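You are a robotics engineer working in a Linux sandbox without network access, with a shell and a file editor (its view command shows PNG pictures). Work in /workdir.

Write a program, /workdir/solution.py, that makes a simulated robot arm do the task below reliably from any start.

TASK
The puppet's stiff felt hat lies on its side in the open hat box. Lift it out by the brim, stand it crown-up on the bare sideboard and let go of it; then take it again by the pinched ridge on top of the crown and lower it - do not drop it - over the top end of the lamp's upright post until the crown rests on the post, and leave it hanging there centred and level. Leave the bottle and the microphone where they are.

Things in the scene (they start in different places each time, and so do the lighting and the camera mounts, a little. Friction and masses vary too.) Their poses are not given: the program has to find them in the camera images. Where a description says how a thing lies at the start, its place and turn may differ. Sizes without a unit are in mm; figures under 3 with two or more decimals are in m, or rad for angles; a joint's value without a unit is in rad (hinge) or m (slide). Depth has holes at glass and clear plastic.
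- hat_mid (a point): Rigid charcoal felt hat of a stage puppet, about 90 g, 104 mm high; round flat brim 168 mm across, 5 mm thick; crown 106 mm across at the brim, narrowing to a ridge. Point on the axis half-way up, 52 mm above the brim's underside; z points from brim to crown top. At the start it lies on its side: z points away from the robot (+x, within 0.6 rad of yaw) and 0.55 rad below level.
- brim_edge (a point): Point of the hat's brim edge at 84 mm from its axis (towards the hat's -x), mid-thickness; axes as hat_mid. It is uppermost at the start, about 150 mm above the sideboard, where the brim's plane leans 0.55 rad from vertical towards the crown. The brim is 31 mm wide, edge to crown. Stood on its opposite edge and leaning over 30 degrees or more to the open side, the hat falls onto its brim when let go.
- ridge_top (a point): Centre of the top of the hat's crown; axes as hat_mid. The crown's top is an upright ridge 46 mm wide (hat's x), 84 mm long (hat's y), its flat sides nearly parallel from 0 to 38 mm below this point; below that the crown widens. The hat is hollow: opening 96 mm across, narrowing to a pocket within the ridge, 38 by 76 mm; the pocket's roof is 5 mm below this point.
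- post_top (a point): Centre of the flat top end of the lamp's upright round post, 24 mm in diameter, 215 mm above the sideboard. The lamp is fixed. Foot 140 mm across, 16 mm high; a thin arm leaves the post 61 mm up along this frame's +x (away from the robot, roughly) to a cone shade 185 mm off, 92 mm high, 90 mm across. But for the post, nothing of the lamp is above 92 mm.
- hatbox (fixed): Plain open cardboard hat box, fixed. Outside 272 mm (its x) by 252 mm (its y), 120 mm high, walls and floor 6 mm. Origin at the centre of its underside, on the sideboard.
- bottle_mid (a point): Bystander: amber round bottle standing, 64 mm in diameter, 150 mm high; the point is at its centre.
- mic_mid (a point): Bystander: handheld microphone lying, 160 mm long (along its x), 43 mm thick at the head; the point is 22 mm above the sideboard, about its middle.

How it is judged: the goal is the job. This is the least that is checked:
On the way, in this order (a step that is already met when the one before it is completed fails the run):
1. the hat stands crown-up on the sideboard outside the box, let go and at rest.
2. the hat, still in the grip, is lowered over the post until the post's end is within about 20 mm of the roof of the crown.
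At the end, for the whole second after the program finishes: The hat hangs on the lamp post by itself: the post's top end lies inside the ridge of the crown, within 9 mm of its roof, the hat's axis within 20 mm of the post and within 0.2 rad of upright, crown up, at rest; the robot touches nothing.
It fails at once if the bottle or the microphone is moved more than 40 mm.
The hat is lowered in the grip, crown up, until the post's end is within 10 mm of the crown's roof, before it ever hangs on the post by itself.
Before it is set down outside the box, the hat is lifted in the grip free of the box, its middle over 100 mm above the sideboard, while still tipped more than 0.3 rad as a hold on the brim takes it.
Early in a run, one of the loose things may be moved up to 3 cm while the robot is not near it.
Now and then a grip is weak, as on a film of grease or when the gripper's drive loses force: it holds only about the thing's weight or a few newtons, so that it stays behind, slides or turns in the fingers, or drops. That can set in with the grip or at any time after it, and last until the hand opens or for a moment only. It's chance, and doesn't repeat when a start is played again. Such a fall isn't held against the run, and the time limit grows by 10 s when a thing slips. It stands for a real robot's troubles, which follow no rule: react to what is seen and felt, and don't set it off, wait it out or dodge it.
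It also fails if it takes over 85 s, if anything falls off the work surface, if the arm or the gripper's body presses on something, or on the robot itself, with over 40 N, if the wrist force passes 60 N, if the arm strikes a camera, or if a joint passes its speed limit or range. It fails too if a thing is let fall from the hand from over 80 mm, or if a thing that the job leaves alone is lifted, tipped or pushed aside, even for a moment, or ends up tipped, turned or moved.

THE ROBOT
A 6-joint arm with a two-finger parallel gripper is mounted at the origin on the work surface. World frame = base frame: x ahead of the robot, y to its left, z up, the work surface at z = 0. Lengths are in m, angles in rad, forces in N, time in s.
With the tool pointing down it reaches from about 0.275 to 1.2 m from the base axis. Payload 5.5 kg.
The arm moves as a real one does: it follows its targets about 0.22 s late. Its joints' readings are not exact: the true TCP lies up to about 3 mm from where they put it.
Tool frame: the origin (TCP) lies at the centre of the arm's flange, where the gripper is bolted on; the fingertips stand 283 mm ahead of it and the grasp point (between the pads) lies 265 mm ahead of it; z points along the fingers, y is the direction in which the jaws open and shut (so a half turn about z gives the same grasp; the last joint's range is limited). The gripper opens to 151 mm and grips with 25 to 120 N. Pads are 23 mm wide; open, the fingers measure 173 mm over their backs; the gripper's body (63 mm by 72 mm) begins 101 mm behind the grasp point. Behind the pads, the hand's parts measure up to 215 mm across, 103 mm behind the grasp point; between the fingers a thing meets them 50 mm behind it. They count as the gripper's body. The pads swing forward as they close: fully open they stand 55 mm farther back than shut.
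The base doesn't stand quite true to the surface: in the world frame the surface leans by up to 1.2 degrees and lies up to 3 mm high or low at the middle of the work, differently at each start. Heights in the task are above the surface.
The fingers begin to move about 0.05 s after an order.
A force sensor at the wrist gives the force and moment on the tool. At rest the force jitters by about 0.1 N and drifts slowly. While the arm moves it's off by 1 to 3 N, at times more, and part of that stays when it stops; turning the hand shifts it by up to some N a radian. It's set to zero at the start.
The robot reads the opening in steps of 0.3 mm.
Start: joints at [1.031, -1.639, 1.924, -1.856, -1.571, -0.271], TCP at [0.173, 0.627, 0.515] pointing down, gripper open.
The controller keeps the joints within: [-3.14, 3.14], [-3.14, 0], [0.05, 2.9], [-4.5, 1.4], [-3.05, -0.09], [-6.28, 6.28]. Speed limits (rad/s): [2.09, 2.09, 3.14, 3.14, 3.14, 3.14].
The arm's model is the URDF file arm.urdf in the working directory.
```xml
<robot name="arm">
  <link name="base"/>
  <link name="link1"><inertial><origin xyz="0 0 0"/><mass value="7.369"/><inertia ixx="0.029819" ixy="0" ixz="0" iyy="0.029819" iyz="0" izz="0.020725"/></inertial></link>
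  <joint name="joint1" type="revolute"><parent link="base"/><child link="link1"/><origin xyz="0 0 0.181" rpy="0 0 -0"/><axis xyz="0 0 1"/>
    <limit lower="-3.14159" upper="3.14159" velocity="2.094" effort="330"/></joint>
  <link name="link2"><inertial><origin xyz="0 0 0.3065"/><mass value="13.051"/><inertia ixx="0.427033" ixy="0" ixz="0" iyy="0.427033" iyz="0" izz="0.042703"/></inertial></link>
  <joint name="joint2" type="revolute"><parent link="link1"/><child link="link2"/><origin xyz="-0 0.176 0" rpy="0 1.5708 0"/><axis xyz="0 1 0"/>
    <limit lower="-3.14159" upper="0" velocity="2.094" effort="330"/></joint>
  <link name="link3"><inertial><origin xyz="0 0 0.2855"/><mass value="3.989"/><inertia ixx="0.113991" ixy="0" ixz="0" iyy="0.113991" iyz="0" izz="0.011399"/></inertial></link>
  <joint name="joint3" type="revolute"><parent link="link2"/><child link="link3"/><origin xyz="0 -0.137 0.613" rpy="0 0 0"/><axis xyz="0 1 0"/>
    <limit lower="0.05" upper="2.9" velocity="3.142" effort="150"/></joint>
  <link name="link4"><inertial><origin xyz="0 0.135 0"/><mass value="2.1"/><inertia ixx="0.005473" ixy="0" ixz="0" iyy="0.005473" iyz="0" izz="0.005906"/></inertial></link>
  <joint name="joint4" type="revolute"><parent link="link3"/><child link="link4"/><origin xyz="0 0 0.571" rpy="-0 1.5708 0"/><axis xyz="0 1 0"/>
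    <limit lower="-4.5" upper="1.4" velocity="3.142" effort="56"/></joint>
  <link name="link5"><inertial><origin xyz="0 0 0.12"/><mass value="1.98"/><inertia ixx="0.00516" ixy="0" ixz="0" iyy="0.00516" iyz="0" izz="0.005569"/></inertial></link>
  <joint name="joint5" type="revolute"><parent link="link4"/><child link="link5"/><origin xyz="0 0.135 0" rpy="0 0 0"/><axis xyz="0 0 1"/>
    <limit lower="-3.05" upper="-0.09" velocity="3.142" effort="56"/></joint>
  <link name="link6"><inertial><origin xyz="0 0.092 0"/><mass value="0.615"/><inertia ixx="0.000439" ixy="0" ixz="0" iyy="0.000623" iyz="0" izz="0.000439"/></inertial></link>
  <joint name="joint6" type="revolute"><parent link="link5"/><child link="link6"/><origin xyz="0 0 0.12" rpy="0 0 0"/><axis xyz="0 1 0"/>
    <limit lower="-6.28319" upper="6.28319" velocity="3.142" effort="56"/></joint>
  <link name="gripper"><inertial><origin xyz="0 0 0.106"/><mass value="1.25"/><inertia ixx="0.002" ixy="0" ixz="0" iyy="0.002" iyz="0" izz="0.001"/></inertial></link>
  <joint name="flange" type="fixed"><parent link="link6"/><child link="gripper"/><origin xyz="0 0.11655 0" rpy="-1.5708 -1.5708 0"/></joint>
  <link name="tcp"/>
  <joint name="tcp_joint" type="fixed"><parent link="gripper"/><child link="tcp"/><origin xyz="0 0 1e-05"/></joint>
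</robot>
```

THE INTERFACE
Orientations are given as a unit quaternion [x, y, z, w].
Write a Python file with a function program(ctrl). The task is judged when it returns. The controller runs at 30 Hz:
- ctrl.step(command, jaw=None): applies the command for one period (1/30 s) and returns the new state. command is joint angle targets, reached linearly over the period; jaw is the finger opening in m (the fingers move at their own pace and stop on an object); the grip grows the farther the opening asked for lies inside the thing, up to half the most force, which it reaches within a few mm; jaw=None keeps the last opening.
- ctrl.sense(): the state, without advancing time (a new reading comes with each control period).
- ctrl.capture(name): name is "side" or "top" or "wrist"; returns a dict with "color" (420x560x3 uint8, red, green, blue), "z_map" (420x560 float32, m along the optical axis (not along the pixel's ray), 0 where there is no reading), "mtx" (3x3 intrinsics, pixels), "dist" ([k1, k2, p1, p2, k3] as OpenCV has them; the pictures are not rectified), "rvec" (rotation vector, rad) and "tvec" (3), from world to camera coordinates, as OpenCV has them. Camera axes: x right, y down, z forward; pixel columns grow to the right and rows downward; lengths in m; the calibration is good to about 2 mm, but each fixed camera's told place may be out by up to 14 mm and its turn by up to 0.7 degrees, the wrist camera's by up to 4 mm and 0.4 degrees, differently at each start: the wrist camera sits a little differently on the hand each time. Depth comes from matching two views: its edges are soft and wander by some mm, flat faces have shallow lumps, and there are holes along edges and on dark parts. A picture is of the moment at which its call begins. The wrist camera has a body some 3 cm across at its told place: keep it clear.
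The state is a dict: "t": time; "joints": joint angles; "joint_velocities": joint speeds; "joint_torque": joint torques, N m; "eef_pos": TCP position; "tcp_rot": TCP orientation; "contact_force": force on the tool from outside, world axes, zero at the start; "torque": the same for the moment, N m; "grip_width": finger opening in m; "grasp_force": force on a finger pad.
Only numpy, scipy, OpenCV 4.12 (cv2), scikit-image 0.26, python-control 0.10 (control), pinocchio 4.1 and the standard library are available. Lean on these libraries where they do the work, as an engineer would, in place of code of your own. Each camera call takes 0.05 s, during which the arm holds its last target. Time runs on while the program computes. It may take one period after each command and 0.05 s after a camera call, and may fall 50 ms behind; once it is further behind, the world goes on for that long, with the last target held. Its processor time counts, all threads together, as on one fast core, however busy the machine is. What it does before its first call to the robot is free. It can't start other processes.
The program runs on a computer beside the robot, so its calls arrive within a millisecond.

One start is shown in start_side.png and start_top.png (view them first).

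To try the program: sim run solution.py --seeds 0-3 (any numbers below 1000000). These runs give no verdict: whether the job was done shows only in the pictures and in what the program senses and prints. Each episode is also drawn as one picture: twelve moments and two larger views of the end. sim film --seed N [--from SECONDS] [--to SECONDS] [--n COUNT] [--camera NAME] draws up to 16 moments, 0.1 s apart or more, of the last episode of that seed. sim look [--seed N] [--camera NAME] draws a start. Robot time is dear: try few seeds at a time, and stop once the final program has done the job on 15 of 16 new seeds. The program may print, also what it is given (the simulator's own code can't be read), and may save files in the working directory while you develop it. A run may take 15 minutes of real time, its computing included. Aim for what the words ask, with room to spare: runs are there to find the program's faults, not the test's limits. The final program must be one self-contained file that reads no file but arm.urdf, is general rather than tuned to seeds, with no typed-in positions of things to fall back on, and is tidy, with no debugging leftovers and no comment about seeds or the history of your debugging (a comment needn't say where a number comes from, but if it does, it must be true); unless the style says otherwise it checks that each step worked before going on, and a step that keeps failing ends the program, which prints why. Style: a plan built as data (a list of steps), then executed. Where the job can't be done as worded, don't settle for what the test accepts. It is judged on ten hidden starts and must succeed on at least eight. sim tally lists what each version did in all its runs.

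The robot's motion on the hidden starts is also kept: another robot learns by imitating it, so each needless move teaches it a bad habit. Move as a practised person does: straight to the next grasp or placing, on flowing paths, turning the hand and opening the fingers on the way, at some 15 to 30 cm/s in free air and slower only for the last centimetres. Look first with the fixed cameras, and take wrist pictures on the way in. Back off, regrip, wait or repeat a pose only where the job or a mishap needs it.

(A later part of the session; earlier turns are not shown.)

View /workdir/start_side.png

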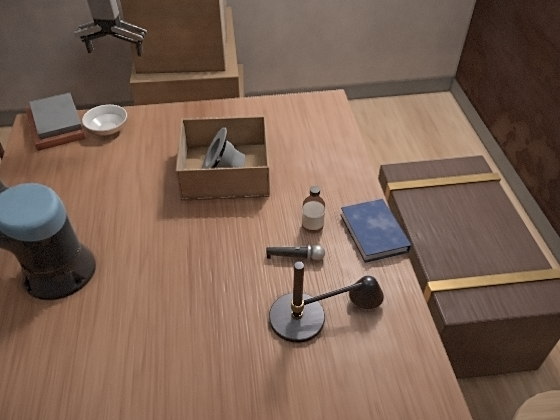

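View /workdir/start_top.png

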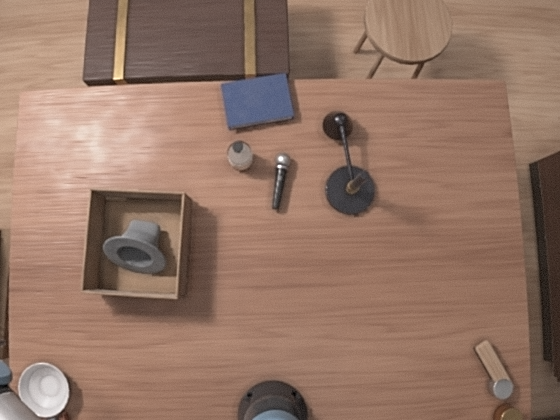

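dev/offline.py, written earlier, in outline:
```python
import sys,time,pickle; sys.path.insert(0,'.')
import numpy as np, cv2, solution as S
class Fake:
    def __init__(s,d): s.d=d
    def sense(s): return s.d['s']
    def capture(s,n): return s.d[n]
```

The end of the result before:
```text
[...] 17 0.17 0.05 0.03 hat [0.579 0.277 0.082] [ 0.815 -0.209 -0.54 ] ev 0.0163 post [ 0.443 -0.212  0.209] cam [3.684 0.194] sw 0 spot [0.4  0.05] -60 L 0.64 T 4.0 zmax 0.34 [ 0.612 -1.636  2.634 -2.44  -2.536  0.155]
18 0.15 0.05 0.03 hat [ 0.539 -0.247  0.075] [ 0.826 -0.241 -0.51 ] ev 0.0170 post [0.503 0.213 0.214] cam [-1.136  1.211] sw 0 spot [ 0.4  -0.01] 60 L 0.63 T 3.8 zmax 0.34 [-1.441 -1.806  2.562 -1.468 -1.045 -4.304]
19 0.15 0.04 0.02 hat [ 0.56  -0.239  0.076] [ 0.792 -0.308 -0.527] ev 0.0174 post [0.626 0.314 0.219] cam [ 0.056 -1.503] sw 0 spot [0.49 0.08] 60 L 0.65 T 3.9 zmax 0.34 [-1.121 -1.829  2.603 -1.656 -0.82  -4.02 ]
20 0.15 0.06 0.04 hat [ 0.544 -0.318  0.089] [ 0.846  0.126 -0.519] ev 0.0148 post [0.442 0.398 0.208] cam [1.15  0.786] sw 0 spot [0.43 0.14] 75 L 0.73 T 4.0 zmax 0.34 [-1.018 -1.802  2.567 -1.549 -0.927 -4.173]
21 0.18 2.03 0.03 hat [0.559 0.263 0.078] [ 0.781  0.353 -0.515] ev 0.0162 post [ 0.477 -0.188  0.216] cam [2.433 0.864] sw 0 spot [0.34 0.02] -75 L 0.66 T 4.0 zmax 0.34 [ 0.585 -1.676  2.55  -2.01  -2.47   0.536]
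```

View /workdir/dev/a.png

```bash
cd /workdir; cat > dev/v.py <<'E'
import sys; sys.path.insert(0,'dev')
from offline import *
j=job(21); j.survey()
og=j.gaps; last=[None]
def gaps(*a,**k):
    g=og(*a,**k); last[0]=(g,a); return g
j.gaps=gaps
oc=j.carry_route
def cr(q,h,held,spot):
    t=time.time(); r=oc(q,h,held,spot); g,a=last[0]; print(spot,r is not None,'%.2f'%(time.time()-t),g.min(0),g.argmin(0),len(g),g[-1],a[0][:,2,3].max()); return r
j.carry_route=cr
S.make_plan(j)
E
OMP_NUM_THREADS=1 python3 dev/v.py
```

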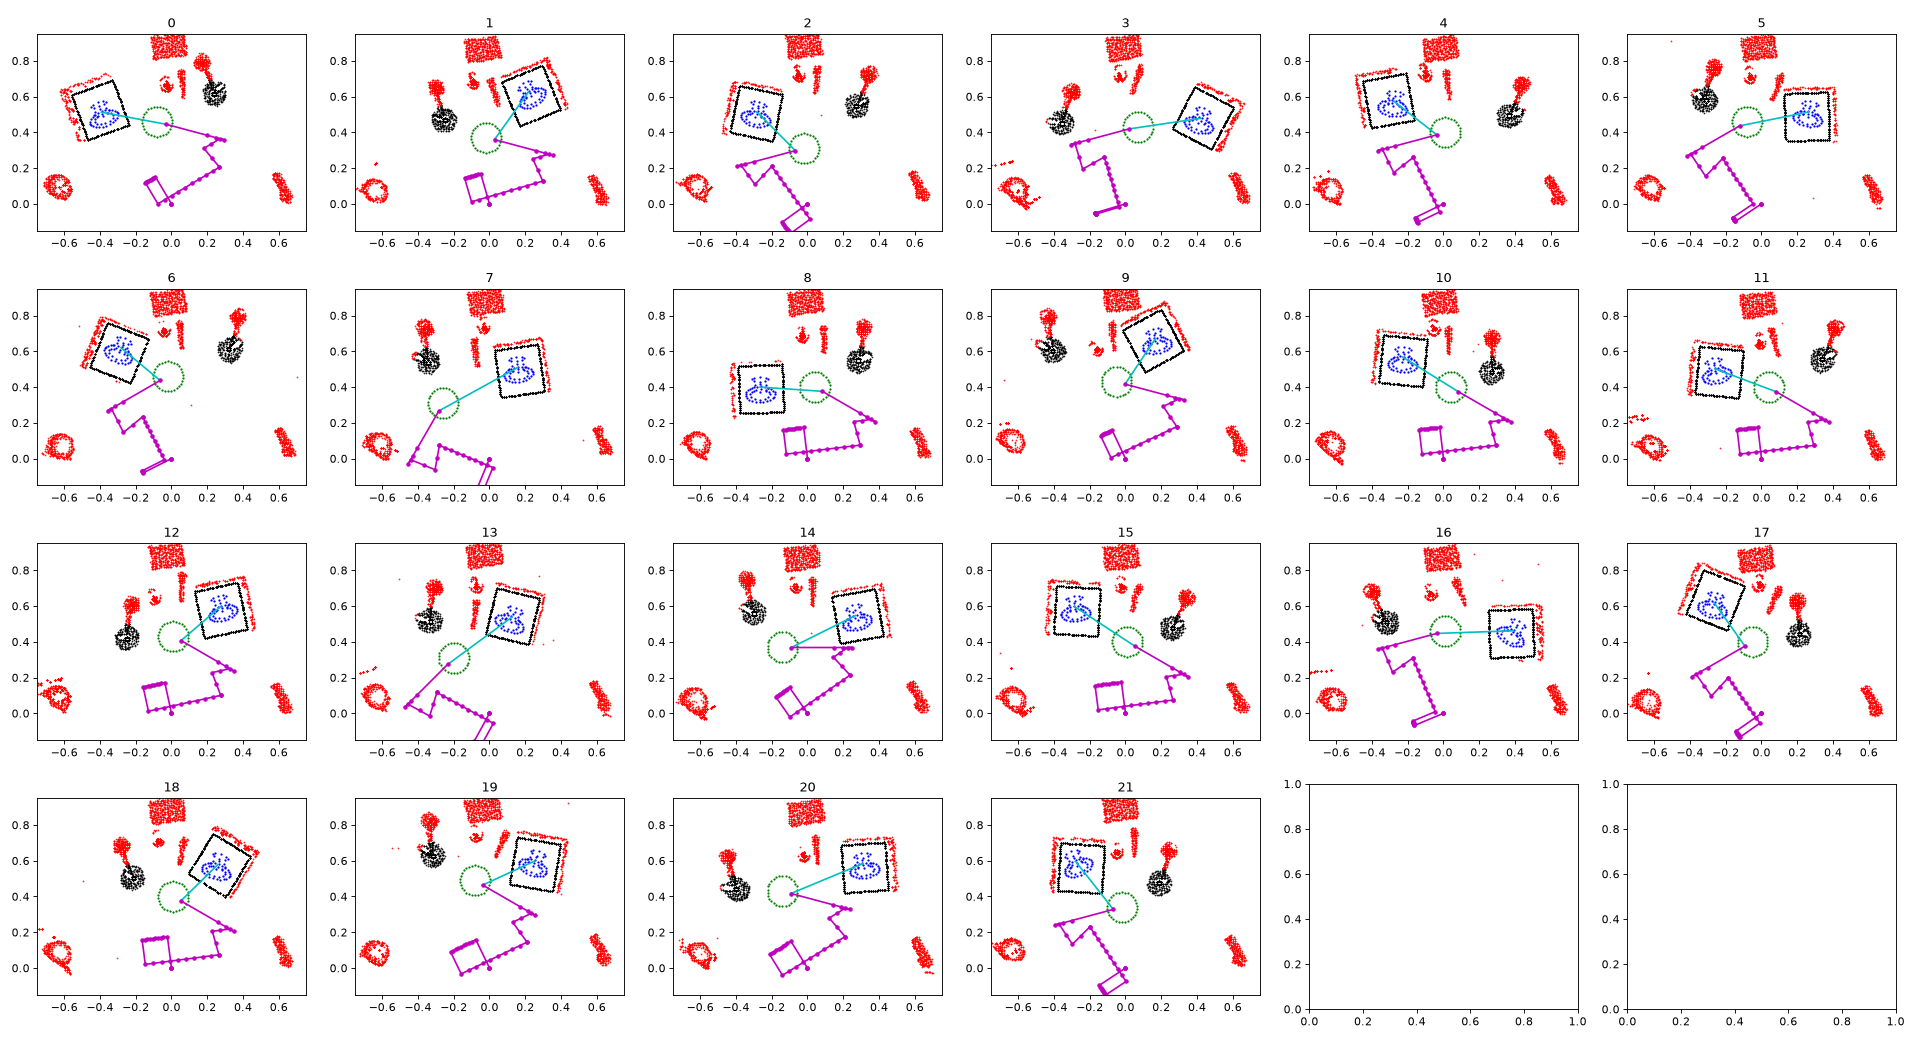

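```text
Spot(centre=array([0.34, 0.02, 0.  ]), heading=array([0.259, 0.966, 0.   ])) False 0.25 [ 0.025  0.004 -0.012  1.   ] [ 1  0 31  0] 36 [0.044 0.008 0.034 1.   ] 0.5302225010973585
Spot(centre=array([0.34, 0.02, 0.  ]), heading=array([0., 1., 0.])) False 0.24 [ 0.025  0.004 -0.002  1.   ] [ 1  0 25  0] 30 [0.05  0.007 0.038 1.   ] 0.41439792227138017
Spot(centre=array([ 0.31, -0.01,  0.  ]), heading=array([0., 1., 0.])) False 0.27 [ 0.025  0.004 -0.031  1.   ] [ 3  0 39  0] 44 [ 0.05   0.025 -0.002  1.   ] 0.6685211203266351
Spot(centre=array([0.31, 0.02, 0.  ]), heading=array([0., 1., 0.])) False 0.26 [ 0.025  0.004 -0.039  1.   ] [ 3  0 39  0] 44 [0.05  0.025 0.004 1.   ] 0.6791036191014003
Spot(centre=array([ 0.31, -0.01,  0.  ]), heading=array([-0.259,  0.966,  0.   ])) False 0.24 [ 0.025  0.004 -0.006  1.   ] [ 1  0 26  0] 32 [0.05  0.008 0.007 1.   ] 0.4245282992200582
Spot(centre=array([0.31, 0.02, 0.  ]), heading=array([-0.259,  0.966,  0.   ])) False 0.24 [ 0.025  0.004 -0.015  1.   ] [ 1  0 32  0] 38 [0.05  0.008 0.003 1.   ] 0.558965507828424
Spot(centre=array([0.31, 0.05, 0.  ]), heading=array([0., 1., 0.])) False 0.26 [ 0.025  0.004 -0.038  1.   ] [ 1  0 39  0] 44 [0.05  0.024 0.011 1.   ] 0.681156311336717
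Spot(centre=array([0.31, 0.05, 0.  ]), heading=array([-0.259,  0.966,  0.   ])) False 0.25 [ 0.025  0.004 -0.022  1.   ] [ 1  0 34  0] 40 [0.048 0.009 0.005 1.   ] 0.6076107763919281
Spot(centre=array([0.34, 0.02, 0.  ]), heading=array([ 0.259, -0.966,  0.   ])) True 0.03 [0.025 0.004 0.044 1.   ] [ 1  0 22  0] 23 [0.05  0.022 0.044 1.   ] 0.3377700894530984
```

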